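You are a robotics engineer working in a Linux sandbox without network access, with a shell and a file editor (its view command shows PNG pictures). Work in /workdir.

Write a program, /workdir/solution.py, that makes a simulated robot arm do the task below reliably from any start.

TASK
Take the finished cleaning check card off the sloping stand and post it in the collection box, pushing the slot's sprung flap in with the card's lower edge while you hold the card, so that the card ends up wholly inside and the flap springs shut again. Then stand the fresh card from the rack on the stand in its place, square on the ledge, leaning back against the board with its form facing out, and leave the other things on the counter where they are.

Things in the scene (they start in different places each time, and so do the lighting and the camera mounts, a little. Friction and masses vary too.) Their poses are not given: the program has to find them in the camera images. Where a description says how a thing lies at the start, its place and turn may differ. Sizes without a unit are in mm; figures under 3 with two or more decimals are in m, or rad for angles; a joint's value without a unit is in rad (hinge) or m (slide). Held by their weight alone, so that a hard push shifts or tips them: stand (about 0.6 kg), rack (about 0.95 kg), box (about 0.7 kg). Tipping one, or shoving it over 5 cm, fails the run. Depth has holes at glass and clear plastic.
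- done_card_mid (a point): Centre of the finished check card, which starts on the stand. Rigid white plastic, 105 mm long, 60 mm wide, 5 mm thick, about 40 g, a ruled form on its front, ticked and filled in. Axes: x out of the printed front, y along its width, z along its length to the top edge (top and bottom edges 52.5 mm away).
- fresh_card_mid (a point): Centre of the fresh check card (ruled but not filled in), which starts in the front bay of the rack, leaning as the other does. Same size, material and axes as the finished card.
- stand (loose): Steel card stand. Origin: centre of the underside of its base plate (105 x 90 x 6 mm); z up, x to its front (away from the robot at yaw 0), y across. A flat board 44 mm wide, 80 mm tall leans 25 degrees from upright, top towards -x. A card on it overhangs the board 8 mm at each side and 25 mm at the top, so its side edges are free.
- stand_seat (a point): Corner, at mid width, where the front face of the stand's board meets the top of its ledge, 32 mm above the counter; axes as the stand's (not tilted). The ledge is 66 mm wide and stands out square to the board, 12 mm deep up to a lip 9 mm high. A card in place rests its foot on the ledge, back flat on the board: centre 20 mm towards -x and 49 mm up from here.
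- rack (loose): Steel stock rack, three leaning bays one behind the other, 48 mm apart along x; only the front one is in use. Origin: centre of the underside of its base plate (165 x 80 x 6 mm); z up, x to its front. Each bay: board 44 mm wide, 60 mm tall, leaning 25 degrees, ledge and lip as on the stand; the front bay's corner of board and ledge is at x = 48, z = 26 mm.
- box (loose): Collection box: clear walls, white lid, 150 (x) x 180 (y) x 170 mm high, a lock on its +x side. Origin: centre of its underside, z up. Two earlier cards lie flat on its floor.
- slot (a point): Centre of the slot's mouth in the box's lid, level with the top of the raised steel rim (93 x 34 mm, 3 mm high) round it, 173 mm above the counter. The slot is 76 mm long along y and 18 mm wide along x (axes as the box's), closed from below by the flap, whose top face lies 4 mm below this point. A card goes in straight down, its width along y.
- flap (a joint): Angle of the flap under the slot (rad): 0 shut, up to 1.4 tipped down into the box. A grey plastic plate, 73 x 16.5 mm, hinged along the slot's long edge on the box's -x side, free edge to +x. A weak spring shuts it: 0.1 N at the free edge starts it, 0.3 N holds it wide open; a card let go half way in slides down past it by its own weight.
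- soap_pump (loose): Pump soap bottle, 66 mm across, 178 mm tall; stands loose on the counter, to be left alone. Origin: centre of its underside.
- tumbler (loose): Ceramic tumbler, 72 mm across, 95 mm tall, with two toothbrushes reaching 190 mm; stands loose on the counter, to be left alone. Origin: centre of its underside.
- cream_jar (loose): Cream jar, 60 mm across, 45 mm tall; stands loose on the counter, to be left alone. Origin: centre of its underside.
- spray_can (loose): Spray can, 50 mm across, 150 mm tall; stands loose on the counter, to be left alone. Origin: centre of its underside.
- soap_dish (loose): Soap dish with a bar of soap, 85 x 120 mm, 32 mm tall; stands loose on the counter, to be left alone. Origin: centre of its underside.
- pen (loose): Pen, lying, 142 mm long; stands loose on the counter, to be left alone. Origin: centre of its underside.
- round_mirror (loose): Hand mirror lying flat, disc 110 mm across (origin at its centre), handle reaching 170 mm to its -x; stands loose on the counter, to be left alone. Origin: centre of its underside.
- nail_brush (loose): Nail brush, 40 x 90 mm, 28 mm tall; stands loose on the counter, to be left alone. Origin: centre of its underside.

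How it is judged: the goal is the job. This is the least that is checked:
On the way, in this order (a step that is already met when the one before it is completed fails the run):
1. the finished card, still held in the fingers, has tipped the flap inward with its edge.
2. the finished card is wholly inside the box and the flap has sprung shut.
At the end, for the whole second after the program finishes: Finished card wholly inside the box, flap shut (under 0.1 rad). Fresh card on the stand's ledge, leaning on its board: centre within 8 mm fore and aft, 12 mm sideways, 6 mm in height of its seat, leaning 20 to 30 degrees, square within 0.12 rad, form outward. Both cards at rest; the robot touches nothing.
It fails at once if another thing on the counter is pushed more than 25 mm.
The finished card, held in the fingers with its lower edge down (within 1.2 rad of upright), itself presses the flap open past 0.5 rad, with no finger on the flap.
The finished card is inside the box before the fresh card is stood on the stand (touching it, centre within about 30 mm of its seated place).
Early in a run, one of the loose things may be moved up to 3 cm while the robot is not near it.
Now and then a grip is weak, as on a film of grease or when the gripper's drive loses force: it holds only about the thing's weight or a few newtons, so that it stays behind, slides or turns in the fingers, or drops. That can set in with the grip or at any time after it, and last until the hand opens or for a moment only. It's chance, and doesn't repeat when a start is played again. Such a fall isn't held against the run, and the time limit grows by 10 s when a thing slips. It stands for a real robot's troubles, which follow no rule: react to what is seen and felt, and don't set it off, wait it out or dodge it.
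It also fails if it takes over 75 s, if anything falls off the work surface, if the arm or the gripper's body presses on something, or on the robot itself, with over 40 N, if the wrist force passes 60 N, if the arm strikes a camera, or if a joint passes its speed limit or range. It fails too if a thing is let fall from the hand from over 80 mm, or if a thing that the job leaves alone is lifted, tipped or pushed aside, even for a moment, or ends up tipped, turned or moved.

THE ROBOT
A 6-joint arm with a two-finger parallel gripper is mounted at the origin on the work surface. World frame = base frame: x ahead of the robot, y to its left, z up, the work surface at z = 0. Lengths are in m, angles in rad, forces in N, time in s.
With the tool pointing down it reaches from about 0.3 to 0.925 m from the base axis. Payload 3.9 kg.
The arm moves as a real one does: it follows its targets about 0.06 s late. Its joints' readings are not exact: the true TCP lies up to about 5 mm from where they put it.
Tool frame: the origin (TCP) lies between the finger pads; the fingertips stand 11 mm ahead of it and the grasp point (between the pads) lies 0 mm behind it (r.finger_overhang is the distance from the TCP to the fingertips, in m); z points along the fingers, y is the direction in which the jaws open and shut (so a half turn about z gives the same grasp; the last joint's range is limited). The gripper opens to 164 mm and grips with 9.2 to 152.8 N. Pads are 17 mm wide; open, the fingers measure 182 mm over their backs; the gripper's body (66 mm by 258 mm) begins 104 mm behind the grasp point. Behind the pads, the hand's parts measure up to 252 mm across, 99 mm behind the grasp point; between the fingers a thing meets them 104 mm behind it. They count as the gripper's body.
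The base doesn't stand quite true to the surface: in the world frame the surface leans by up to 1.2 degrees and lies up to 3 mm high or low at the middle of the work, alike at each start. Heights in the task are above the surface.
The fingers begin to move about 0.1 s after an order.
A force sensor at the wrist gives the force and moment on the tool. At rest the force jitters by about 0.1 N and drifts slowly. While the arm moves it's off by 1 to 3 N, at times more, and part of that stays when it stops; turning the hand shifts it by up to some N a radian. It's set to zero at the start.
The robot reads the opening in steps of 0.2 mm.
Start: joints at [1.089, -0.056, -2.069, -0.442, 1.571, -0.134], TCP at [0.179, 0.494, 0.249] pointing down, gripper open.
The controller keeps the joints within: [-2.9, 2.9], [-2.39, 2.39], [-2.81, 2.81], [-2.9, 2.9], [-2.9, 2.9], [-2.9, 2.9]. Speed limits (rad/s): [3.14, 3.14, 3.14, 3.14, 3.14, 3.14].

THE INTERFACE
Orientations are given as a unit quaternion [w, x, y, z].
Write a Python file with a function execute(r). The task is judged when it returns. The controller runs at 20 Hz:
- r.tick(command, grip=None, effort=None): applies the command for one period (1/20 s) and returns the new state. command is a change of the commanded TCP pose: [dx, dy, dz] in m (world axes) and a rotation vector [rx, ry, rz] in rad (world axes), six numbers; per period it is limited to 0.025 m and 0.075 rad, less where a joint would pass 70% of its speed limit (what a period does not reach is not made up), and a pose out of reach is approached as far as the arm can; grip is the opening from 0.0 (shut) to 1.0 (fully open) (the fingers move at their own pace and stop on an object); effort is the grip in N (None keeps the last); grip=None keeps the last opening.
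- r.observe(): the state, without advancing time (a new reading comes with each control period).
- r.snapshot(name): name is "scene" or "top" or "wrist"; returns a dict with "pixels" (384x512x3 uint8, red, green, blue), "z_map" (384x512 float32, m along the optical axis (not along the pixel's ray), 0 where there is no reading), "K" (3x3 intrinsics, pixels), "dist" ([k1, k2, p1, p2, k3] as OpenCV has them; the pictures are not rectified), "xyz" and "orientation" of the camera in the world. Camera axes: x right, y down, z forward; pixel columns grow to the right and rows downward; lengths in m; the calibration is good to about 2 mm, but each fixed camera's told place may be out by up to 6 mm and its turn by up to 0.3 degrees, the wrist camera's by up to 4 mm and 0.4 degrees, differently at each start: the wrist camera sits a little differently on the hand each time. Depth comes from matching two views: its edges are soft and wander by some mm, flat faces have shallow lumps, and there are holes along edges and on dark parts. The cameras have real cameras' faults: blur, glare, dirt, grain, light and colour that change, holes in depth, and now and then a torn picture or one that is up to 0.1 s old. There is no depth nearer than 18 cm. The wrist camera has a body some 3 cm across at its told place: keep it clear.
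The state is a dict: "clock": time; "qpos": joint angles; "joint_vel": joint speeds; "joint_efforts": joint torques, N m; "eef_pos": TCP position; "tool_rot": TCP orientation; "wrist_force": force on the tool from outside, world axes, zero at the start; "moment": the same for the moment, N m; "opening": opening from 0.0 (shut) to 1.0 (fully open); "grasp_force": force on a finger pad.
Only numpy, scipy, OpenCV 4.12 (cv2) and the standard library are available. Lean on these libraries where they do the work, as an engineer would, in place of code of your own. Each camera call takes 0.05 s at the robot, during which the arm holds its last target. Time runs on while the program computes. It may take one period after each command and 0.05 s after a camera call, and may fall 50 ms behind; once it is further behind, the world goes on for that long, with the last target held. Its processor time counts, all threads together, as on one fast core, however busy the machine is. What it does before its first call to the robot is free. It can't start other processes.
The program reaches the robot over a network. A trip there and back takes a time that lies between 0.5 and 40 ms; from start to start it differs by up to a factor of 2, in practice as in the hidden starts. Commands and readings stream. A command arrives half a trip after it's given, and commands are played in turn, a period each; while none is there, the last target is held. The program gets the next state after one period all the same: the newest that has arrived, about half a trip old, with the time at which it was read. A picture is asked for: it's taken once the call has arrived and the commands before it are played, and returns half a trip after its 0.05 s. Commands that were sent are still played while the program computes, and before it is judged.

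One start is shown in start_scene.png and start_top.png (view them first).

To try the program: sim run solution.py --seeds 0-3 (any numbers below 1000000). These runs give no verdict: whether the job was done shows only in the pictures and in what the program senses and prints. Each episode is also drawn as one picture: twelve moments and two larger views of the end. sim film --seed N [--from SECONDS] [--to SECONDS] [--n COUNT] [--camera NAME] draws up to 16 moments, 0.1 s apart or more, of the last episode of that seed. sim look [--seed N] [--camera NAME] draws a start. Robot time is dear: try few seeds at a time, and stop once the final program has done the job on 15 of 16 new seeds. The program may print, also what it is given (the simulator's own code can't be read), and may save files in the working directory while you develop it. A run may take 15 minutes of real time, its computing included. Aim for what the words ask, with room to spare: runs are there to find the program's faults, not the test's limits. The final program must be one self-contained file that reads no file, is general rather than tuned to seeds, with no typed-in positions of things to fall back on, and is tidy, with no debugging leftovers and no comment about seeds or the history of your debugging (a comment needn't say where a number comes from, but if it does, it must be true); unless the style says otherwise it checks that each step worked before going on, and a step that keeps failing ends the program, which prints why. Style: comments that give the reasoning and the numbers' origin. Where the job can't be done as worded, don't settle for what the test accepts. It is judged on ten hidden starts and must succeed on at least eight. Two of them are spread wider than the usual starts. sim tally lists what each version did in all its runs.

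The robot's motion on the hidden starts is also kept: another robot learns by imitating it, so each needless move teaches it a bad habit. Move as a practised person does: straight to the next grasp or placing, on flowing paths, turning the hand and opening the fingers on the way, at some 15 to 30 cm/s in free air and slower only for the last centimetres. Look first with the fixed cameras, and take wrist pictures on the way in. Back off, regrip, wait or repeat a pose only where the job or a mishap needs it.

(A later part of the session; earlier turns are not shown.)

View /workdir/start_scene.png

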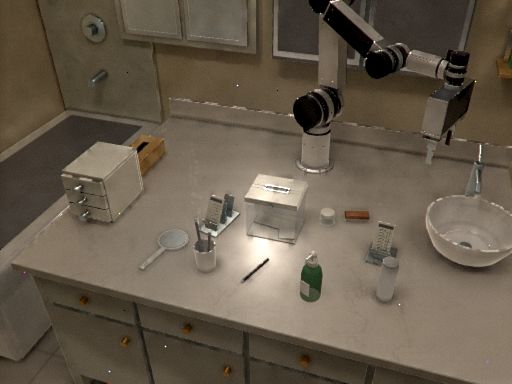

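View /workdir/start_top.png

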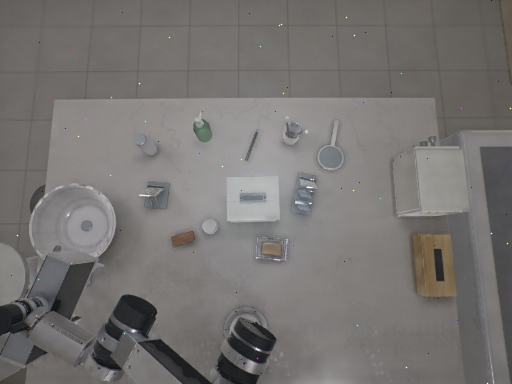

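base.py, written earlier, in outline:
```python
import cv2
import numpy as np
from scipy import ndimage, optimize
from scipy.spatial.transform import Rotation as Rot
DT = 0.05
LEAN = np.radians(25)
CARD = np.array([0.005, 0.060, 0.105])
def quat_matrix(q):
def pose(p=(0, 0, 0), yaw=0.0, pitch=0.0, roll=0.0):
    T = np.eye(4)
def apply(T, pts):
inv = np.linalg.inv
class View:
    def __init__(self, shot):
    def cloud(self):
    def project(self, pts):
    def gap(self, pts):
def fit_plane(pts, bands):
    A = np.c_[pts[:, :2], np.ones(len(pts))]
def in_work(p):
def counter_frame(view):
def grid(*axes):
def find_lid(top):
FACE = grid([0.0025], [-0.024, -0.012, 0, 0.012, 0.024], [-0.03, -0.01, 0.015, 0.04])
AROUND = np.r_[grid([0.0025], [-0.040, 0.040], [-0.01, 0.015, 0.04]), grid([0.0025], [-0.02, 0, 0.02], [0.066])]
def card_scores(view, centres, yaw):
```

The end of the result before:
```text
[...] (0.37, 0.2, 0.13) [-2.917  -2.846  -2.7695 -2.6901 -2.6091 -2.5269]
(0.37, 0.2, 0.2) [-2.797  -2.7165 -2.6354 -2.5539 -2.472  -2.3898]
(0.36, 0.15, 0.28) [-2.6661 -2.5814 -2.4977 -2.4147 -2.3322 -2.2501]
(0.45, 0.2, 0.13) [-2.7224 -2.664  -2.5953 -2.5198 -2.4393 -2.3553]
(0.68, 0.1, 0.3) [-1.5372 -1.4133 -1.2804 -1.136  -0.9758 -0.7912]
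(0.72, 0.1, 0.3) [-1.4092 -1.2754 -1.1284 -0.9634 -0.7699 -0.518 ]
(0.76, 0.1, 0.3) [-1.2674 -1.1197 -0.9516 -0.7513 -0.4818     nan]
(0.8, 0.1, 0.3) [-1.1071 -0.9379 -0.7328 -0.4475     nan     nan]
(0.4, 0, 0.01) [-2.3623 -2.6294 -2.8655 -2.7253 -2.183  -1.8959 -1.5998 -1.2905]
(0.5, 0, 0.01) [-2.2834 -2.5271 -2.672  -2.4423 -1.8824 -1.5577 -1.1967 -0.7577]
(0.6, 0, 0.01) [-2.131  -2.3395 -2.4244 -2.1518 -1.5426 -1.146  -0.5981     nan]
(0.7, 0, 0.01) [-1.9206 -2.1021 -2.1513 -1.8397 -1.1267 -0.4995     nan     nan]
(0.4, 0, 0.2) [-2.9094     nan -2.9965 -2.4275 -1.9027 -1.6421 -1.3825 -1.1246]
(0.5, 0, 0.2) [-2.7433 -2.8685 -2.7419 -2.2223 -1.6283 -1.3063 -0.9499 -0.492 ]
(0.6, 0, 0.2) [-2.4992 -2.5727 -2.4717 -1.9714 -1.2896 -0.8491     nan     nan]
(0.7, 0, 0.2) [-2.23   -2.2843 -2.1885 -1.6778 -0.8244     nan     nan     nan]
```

```bash
cd /workdir; cat > t2.py <<'E'
from base import *
import pickle
FLIP = np.diag([1., -1, -1, 1])
def scat(a,b,c,xr,yr,cr,s=8):
    W=int((xr[1]-xr[0])*s);H=int((yr[1]-yr[0])*s);im=np.full((H,W,3),255,np.uint8)
    for x in range(int(np.ceil(xr[0]/5))*5,int(xr[1]),5): cv2.line(im,(int((x-xr[0])*s),0),(int((x-xr[0])*s),H),(0,0,0) if x==0 else (215,215,215))
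    for y in range(int(np.ceil(yr[0]/5))*5,int(yr[1]),5): cv2.line(im,(0,int((yr[1]-y)*s)),(W,int((yr[1]-y)*s)),(0,0,0) if y==0 else (215,215,215))
    col=cv2.applyColorMap((np.clip((c-cr[0])/(cr[1]-cr[0]),0,1)*255).astype(np.uint8)[:,None],cv2.COLORMAP_TURBO)[:,0]
    for x,y,k in zip(a,b,col): cv2.circle(im,(int((x-xr[0])*s),int((yr[1]-y)*s)),1,tuple(int(t) for t in k),-1)
    return cv2.copyMakeBorder(im,2,2,2,2,0)
def hand(st):
    T=pose(st['eef_pos']);T[:3,:3]=quat_matrix(st['tool_rot']);return T@FLIP
if __name__=='__main__':
  rows=[]
  for f in (0,1):
    g=pickle.load(open('data/r%03d.pkl'%f,'rb'))
    sh=[s for s in g['shots'] if s[0]=='wrist']
    for k in (6,9):
        n,i,st,d=sh[k];v=View(d);p=apply(inv(hand(st)),v.cloud().reshape(-1,3))*1e3;w=st['opening']*82
        print(w)
        p=p[(abs(p[:,0])<20)&(p[:,2]>-22)&(p[:,2]<40)&(abs(abs(p[:,1])-w)<20)]
        r=[]
        for sg in(1,-1):
            q=p[p[:,1]*sg>0];y=q[:,1]*sg-w
            r+=[scat(q[:,0],q[:,2],y,(-20,20),(-22,30),(-3,12)),scat(y,q[:,2],q[:,0],(-10,20),(-22,30),(-10,10)),scat(y,q[:,0],q[:,2],(-10,20),(-26,26),(-12,30))]
        rows.append(np.hstack(r))
  cv2.imwrite('v.png',np.vstack(rows))
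E
python3 t2.py
```

View /workdir/v.png

```text
50.81141045958795
50.81141045958795
50.81141045958795
50.81141045958795
```

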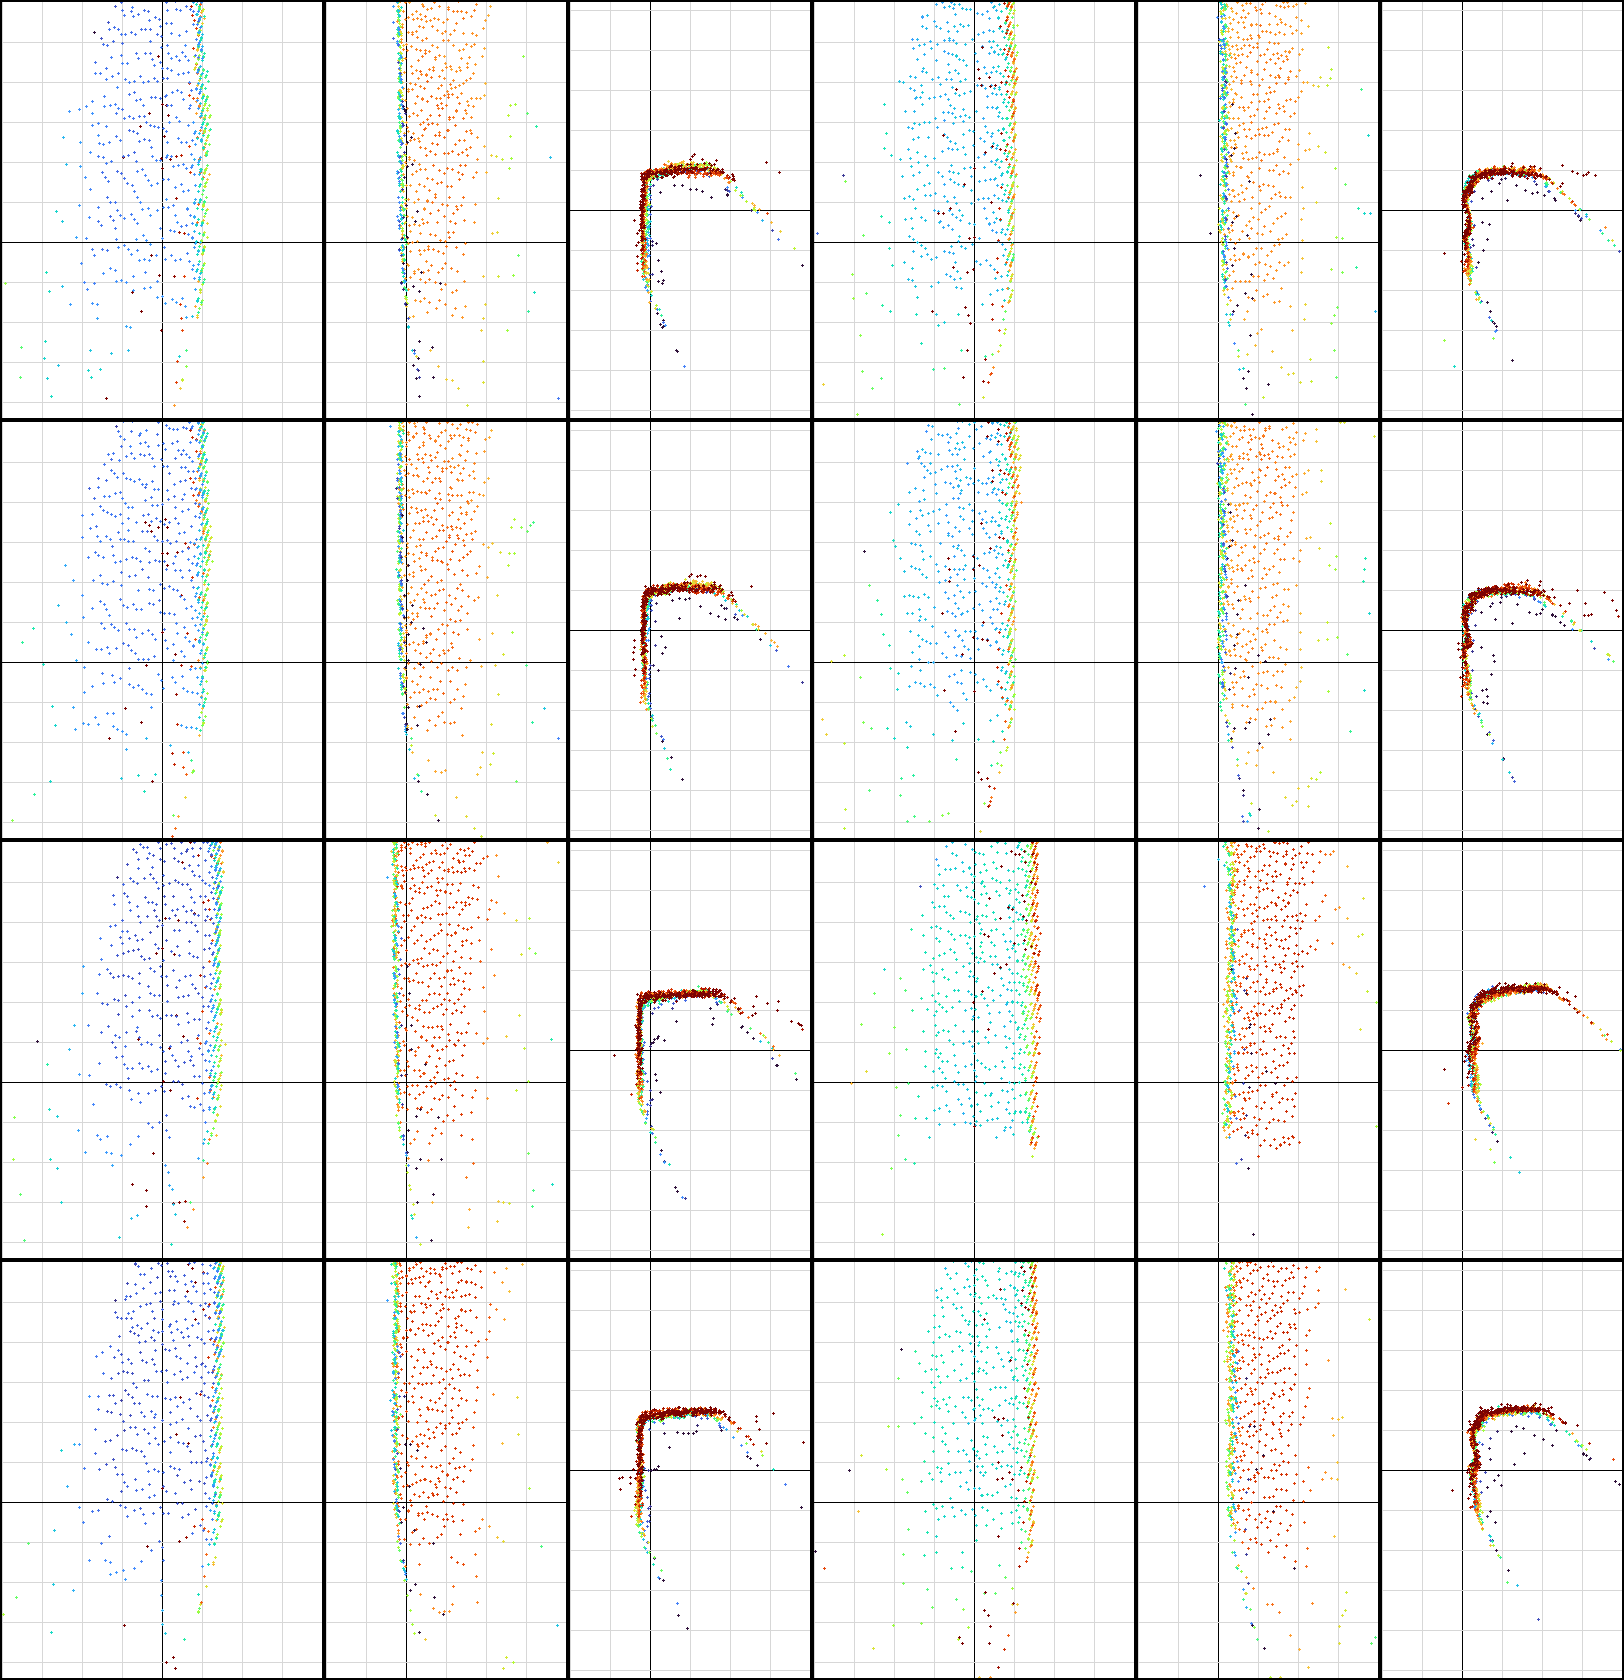

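```bash
cd /workdir; cat > t3.py <<'E'
from t2 import *
rows=[];ims=[]
for f in (0,1):
    g=pickle.load(open('data/r%03d.pkl'%f,'rb'))
    sh=[s for s in g['shots'] if s[0]=='wrist']
    n,i,st,d=sh[9];v=View(d);P=apply(inv(hand(st)),v.cloud())*1e3;p=P.reshape(-1,3);w=st['opening']*82
    p=p[(abs(p[:,0])<30)&(p[:,2]>-22)&(abs(abs(p[:,1])-w)<50)]
    r=[]
    for sg in(1,-1):
        q=p[p[:,1]*sg>0];y=q[:,1]*sg-w
        r+=[scat(q[:,0],q[:,2],y,(-20,20),(-22,60),(-3,12),6),scat(y,q[:,2],q[:,0],(-10,50),(-22,60),(-10,10),6)]
    rows.append(np.hstack(r))
    a=cv2.resize(d['pixels'][200:275,100:200,::-1],None,fx=6,fy=6,interpolation=cv2.INTER_NEAREST)
    z=P[200:275,100:200,2];b=cv2.applyColorMap((np.clip(np.nan_to_num((z+30)/90),0,1)*255).astype(np.uint8),cv2.COLORMAP_TURBO);b[np.isnan(z)]=0
    im=np.hstack([np.clip(a*(220/a.max()),0,255).astype(np.uint8),cv2.resize(b,None,fx=6,fy=6,interpolation=cv2.INTER_NEAREST)])
    rows.append(cv2.resize(im,(rows[0].shape[1],450)))
cv2.imwrite('v.png',np.vstack(rows))
rows=[]
for f in (0,1):
    g=pickle.load(open('data/r%03d.pkl'%f,'rb'))
    sh=[s for s in g['shots'] if s[0]=='wrist']
    n,i,st,d=sh[6];v=View(d);P=apply(inv(hand(st)),v.cloud().reshape(-1,3))*1e3
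    P=P[(abs(P[:,1])<42)&(P[:,2]<-25)&(P[:,2]>-170)&(P[:,0]>-20)&(P[:,0]<70)]
    q=P[(P[:,2]<-60)&(P[:,2]>-120)&(abs(P[:,1])<20)]
    A=np.c_[q[:,1:],np.ones(len(q))];k=np.ones(len(q),bool)
    for t in (5,2,1.5): c=np.linalg.lstsq(A[k],q[k,0],rcond=None)[0];k=abs(A@c-q[:,0])<t
    print(c,np.std((A@c-q[:,0])[k]))
    T=pose(q[k].mean(0),-np.arctan(c[0]),np.arctan(c[1]));Q=apply(inv(T),P)
    n,i,st,d=sh[7];v=View(d);L=v.cloud()*1e3;l=L[abs(L[...,2]-170)<15];c=fit_plane(l,(3,1.5,1))
    h=L[...,2]-L[...,0]*c[0]-L[...,1]*c[1]-c[2]
    b=cv2.applyColorMap((np.clip(np.nan_to_num((h+3)/7),0,1)*255).astype(np.uint8),cv2.COLORMAP_TURBO);b[np.isnan(h)]=0
    r=np.hstack([scat(Q[:,0],Q[:,2],Q[:,1],(-20,20),(-70,60),(-30,30),6),scat(Q[:,1],Q[:,2],Q[:,0],(-45,45),(-70,60),(-3,3),6)])
    rows.append(np.hstack([r,cv2.resize(b[50:270,125:375],(890,r.shape[0]),interpolation=cv2.INTER_NEAREST)]))
cv2.imwrite('v2.png',np.vstack(rows))
E
python3 t3.py
```

View /workdir/v.png

View /workdir/v2.png

```text
[ -0.04354224  -0.2784593  -30.02035889] 0.5033115820651025
[ -0.06176083  -0.25577178 -10.45945195] 0.4452787133776208
```

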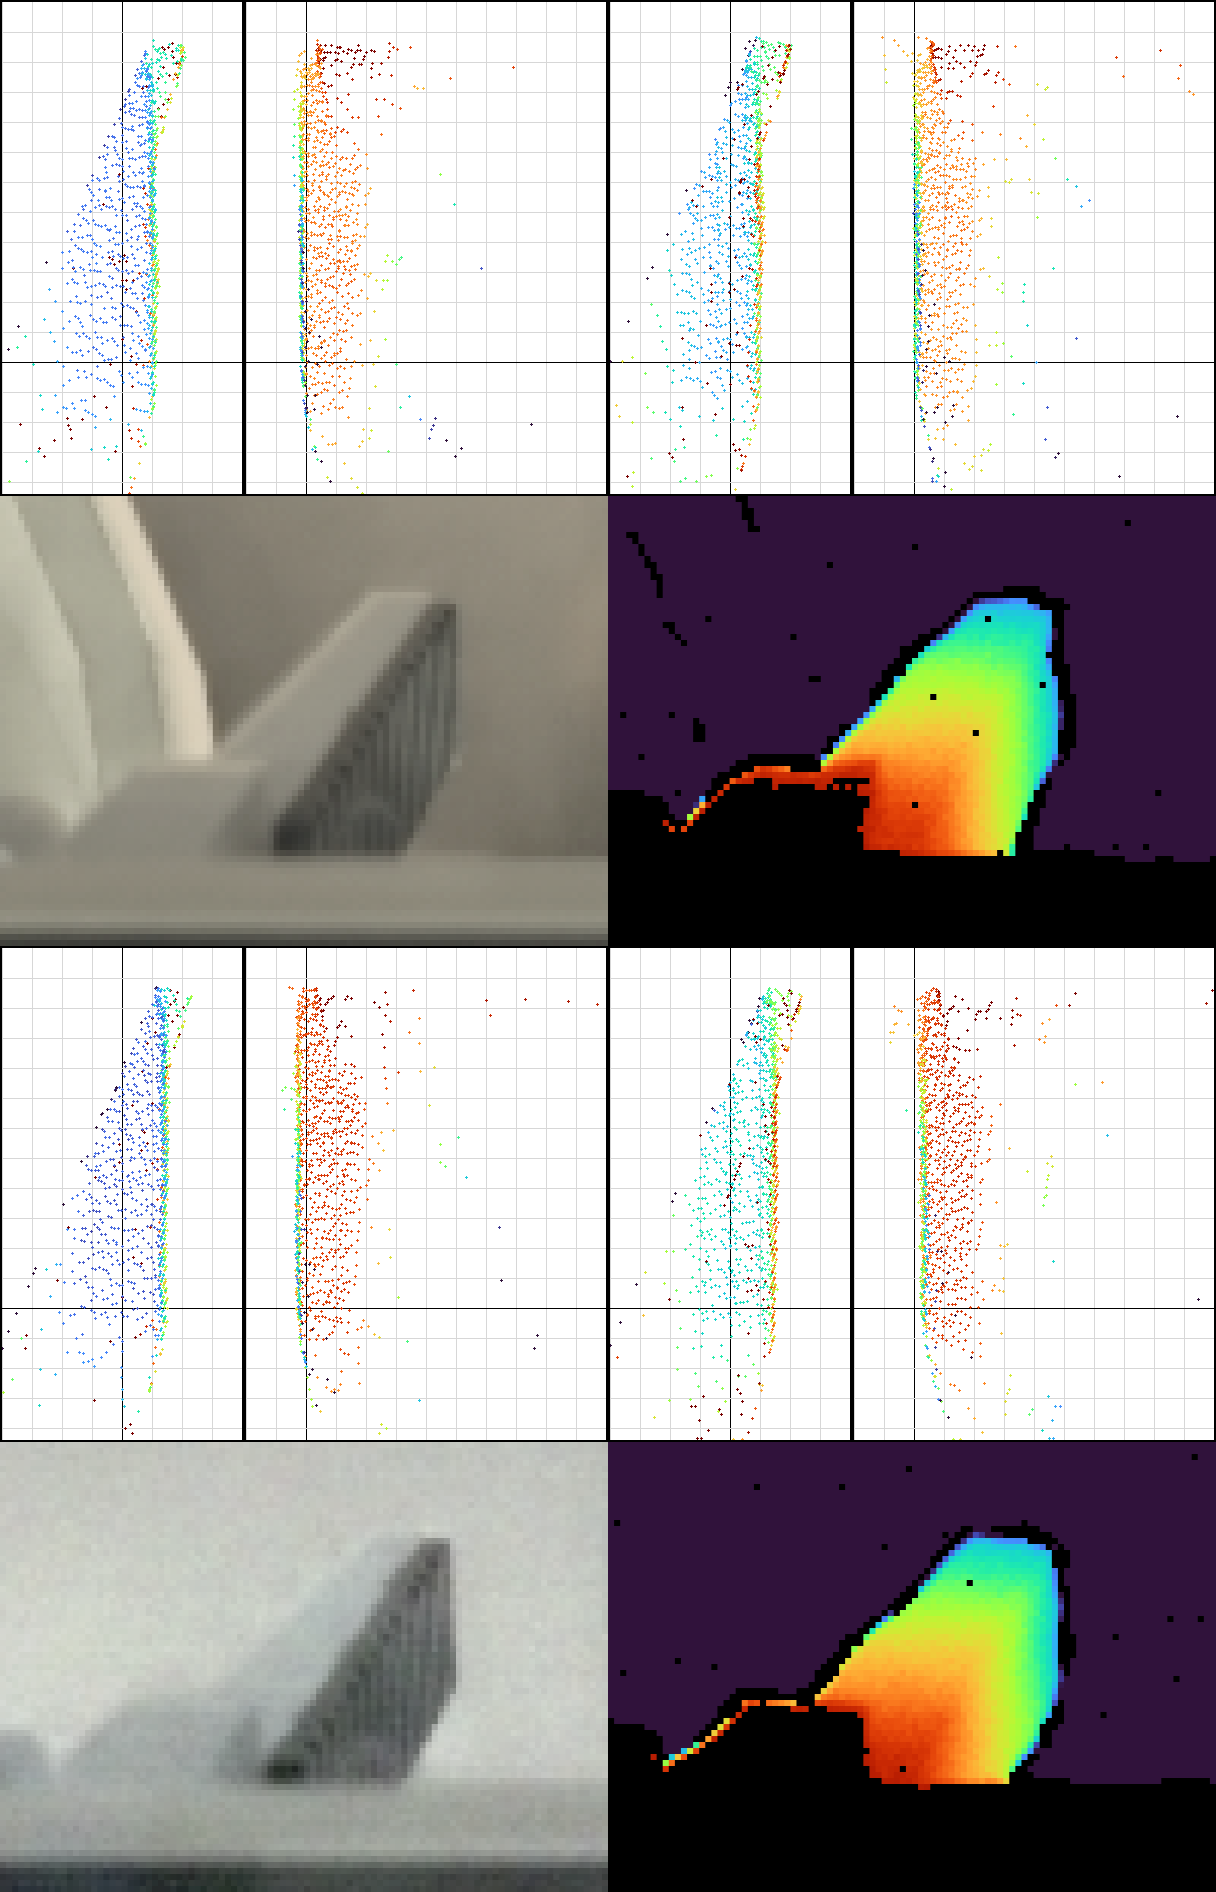

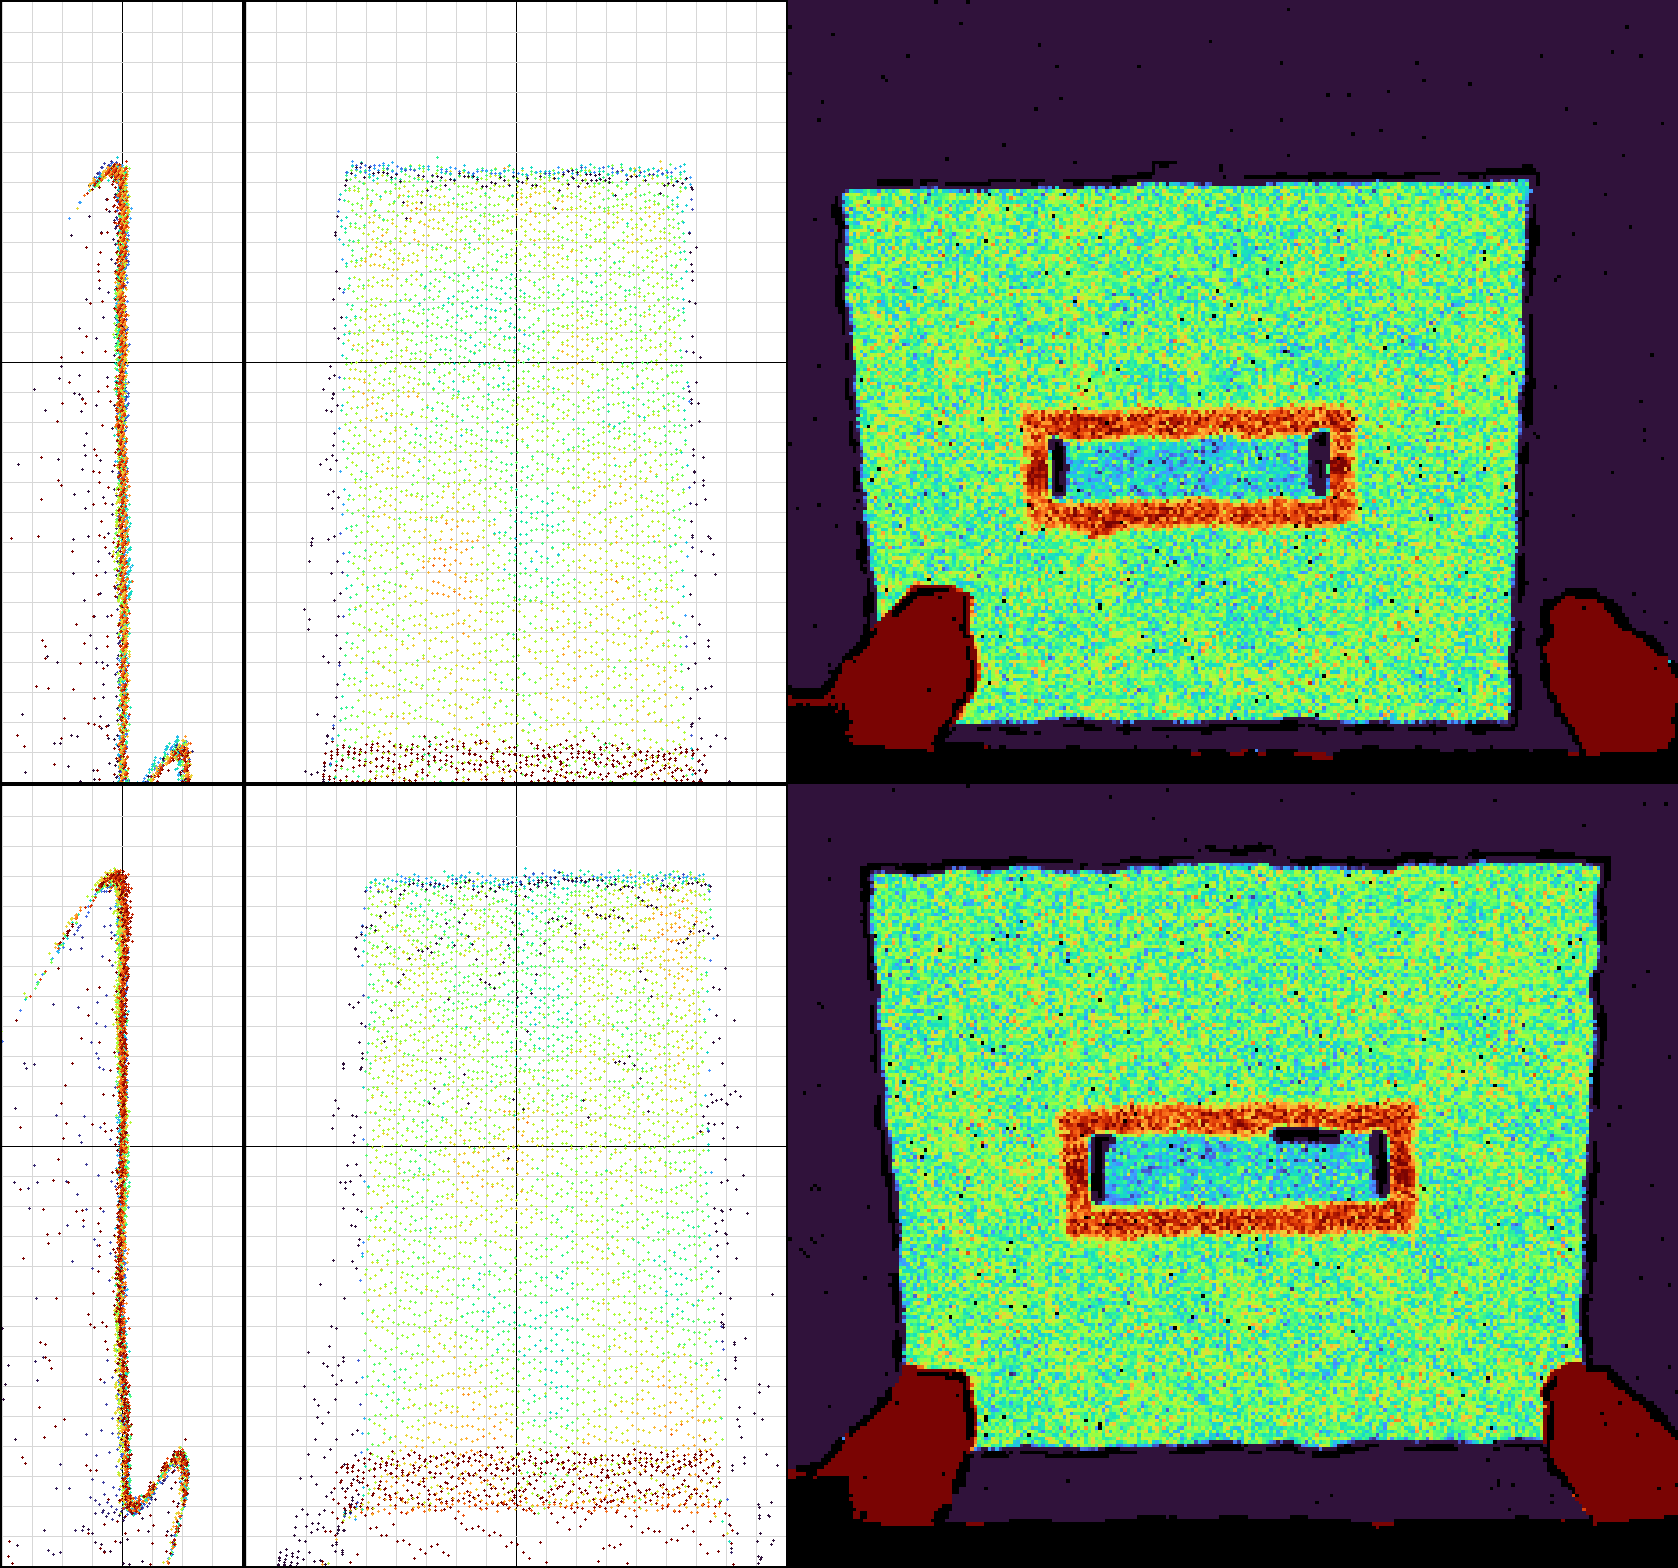

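```bash
cd /workdir; cat > t4.py <<'E'
from t2 import *
def cal(st,d):
    v=View(d);v.T=inv(hand(st))@v.T;P=v.cloud()*1e3;w=st['opening']*82
    p=P.reshape(-1,3);p=p[(abs(p[:,0])<20)&(p[:,2]>-3)&(p[:,2]<30)&(abs(abs(p[:,1])-w)<16)]
    o=[]
    for sg in(1,-1):
        q=p[p[:,1]*sg>0];y=q[:,1]*sg-w;x=q[:,0]
        if len(q)<30: o+=[np.nan]*3;continue
        x0=np.percentile(x,85);y0=np.percentile(y,20)
        for _ in range(3):
            x0=np.median(x[(y>y0+2)&(y<y0+7)]);y0=np.median(y[(x<x0-3)&(x>x0-11)])
        pts=np.array([[x0-4,sg*(w+y0),-11],[x0-11,sg*(w+y0),-11]])/1e3
        uv,z=v.project(pts);u0=int(round(uv[:,0].mean()))
        g=d['pixels'][int(uv[0,1]):int(uv[1,1])+1,u0-6:u0+7].mean((0,2));dg=np.diff(g)*sg;k=dg[1:-1].argmax()+1
        ww=dg[k-1:k+2].clip(0);u=u0-6+.5+k+(ww@[-1,0,1])/ww.sum()
        o+=[x0,y0*sg,u]
    Z=d['K'][0,0]*2*w/(o[5]-o[2])
    return np.r_[o[0],o[3],o[1],o[4],Z-z.mean()*1e3]
np.set_printoptions(precision=1,suppress=True)
for i in range(12):
    g=pickle.load(open('data/g%03d.pkl'%i,'rb'));print(i,cal(g['state'],g['wrist'][0]))
for f in (0,1):
    g=pickle.load(open('data/r%03d.pkl'%f,'rb'))
    for n,i,st,d in g['shots'][2:]:
        v=View(d);print(f,cal(st,d),(inv(hand(st))@v.T)[:3,3]*1e3)
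E
python3 t4.py
```

```text
0 [ 5.4  5.6 -0.9 -1.3 -3.5]
1 [ 7.9  8.1 -0.2 -0.  -4. ]
2 [ 5.3  4.9 -0.8 -0.6 -1. ]
3 [ 5.5  6.   2.6  2.6 -2.1]
4 [ 7.8  9.   0.1 -0.2  1. ]
5 [10.8 10.  -0.9 -1.7  0. ]
6 [ 6.8  7.5 -1.1 -1.1 -4.6]
7 [ 6.9  8.   0.4  1.2 -3. ]
8 [ 6.5  6.   1.1  0.9 -2.6]
9 [ 7.7  7.9 -2.  -2.1 -2.9]
10 [ 4.4  4.6 -1.8 -1.8 -0.6]
11 [ 5.4  5.9  2.6  2.6 -0.1]
0 [ 5.3  6.2  6.   5.9 -3.2] [ 79.4   9.4 223.7]
0 [ 5.9  5.1 -0.7 -0.6 -5.4] [ 78.2   3.3 226.2]
0 [ 5.3  4.8 -0.7 -0.4 -5. ] [ 77.3   3.4 225.8]
0 [ 4.1  3.5 -0.4 -0.3 -4.8] [ 76.1   3.8 225.6]
0 [ 5.3  4.7 -0.9 -0.8 -1.2] [ 77.9   3.  221.8]
0 [ 5.3  4.9 -0.9 -0.8 -1.2] [ 77.9   3.  221.8]
0 [ 5.1  4.8 -0.7 -0.8 -0.7] [ 77.8   3.1 221.5]
0 [ 5.2  4.8 -0.9 -0.6 -1. ] [ 77.9   3.  221.7]
0 [ 5.4  4.6 -0.8 -0.8 -1.1] [ 77.9   3.  221.7]
0 [ 5.4  4.9 -0.7 -0.5 -1.2] [ 77.9   3.  221.9]
1 [ 3.9  6.5 -5.1 -5.2 -8.7] [ 77.5  -1.2 225.3]
1 [ 6.9  7.1 -1.6 -1.6 -8.9] [ 77.9   2.7 225.9]
1 [ 7.4  7.6 -1.3 -1.5 -9.2] [ 78.1   3.  226.4]
1 [ 7.5  7.8 -1.  -1.2 -9.4] [ 78.1   3.  226.4]
1 [ 6.8  7.2 -1.3 -1.6 -4.4] [ 77.9   3.  221.7]
1 [ 6.9  7.4 -1.2 -1.5 -4.4] [ 77.9   3.  221.8]
1 [ 6.9  7.3 -1.3 -1.5 -4.6] [ 78.    3.  221.8]
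1 [ 6.7  7.5 -1.  -1.4 -4.7] [ 77.9   3.  221.9]
1 [ 7.1  7.5 -1.1 -1.4 -4.5] [ 77.9   3.  221.8]
1 [ 7.1  7.3 -1.2 -1.6 -4.4] [ 78.    2.9 221.9]
```

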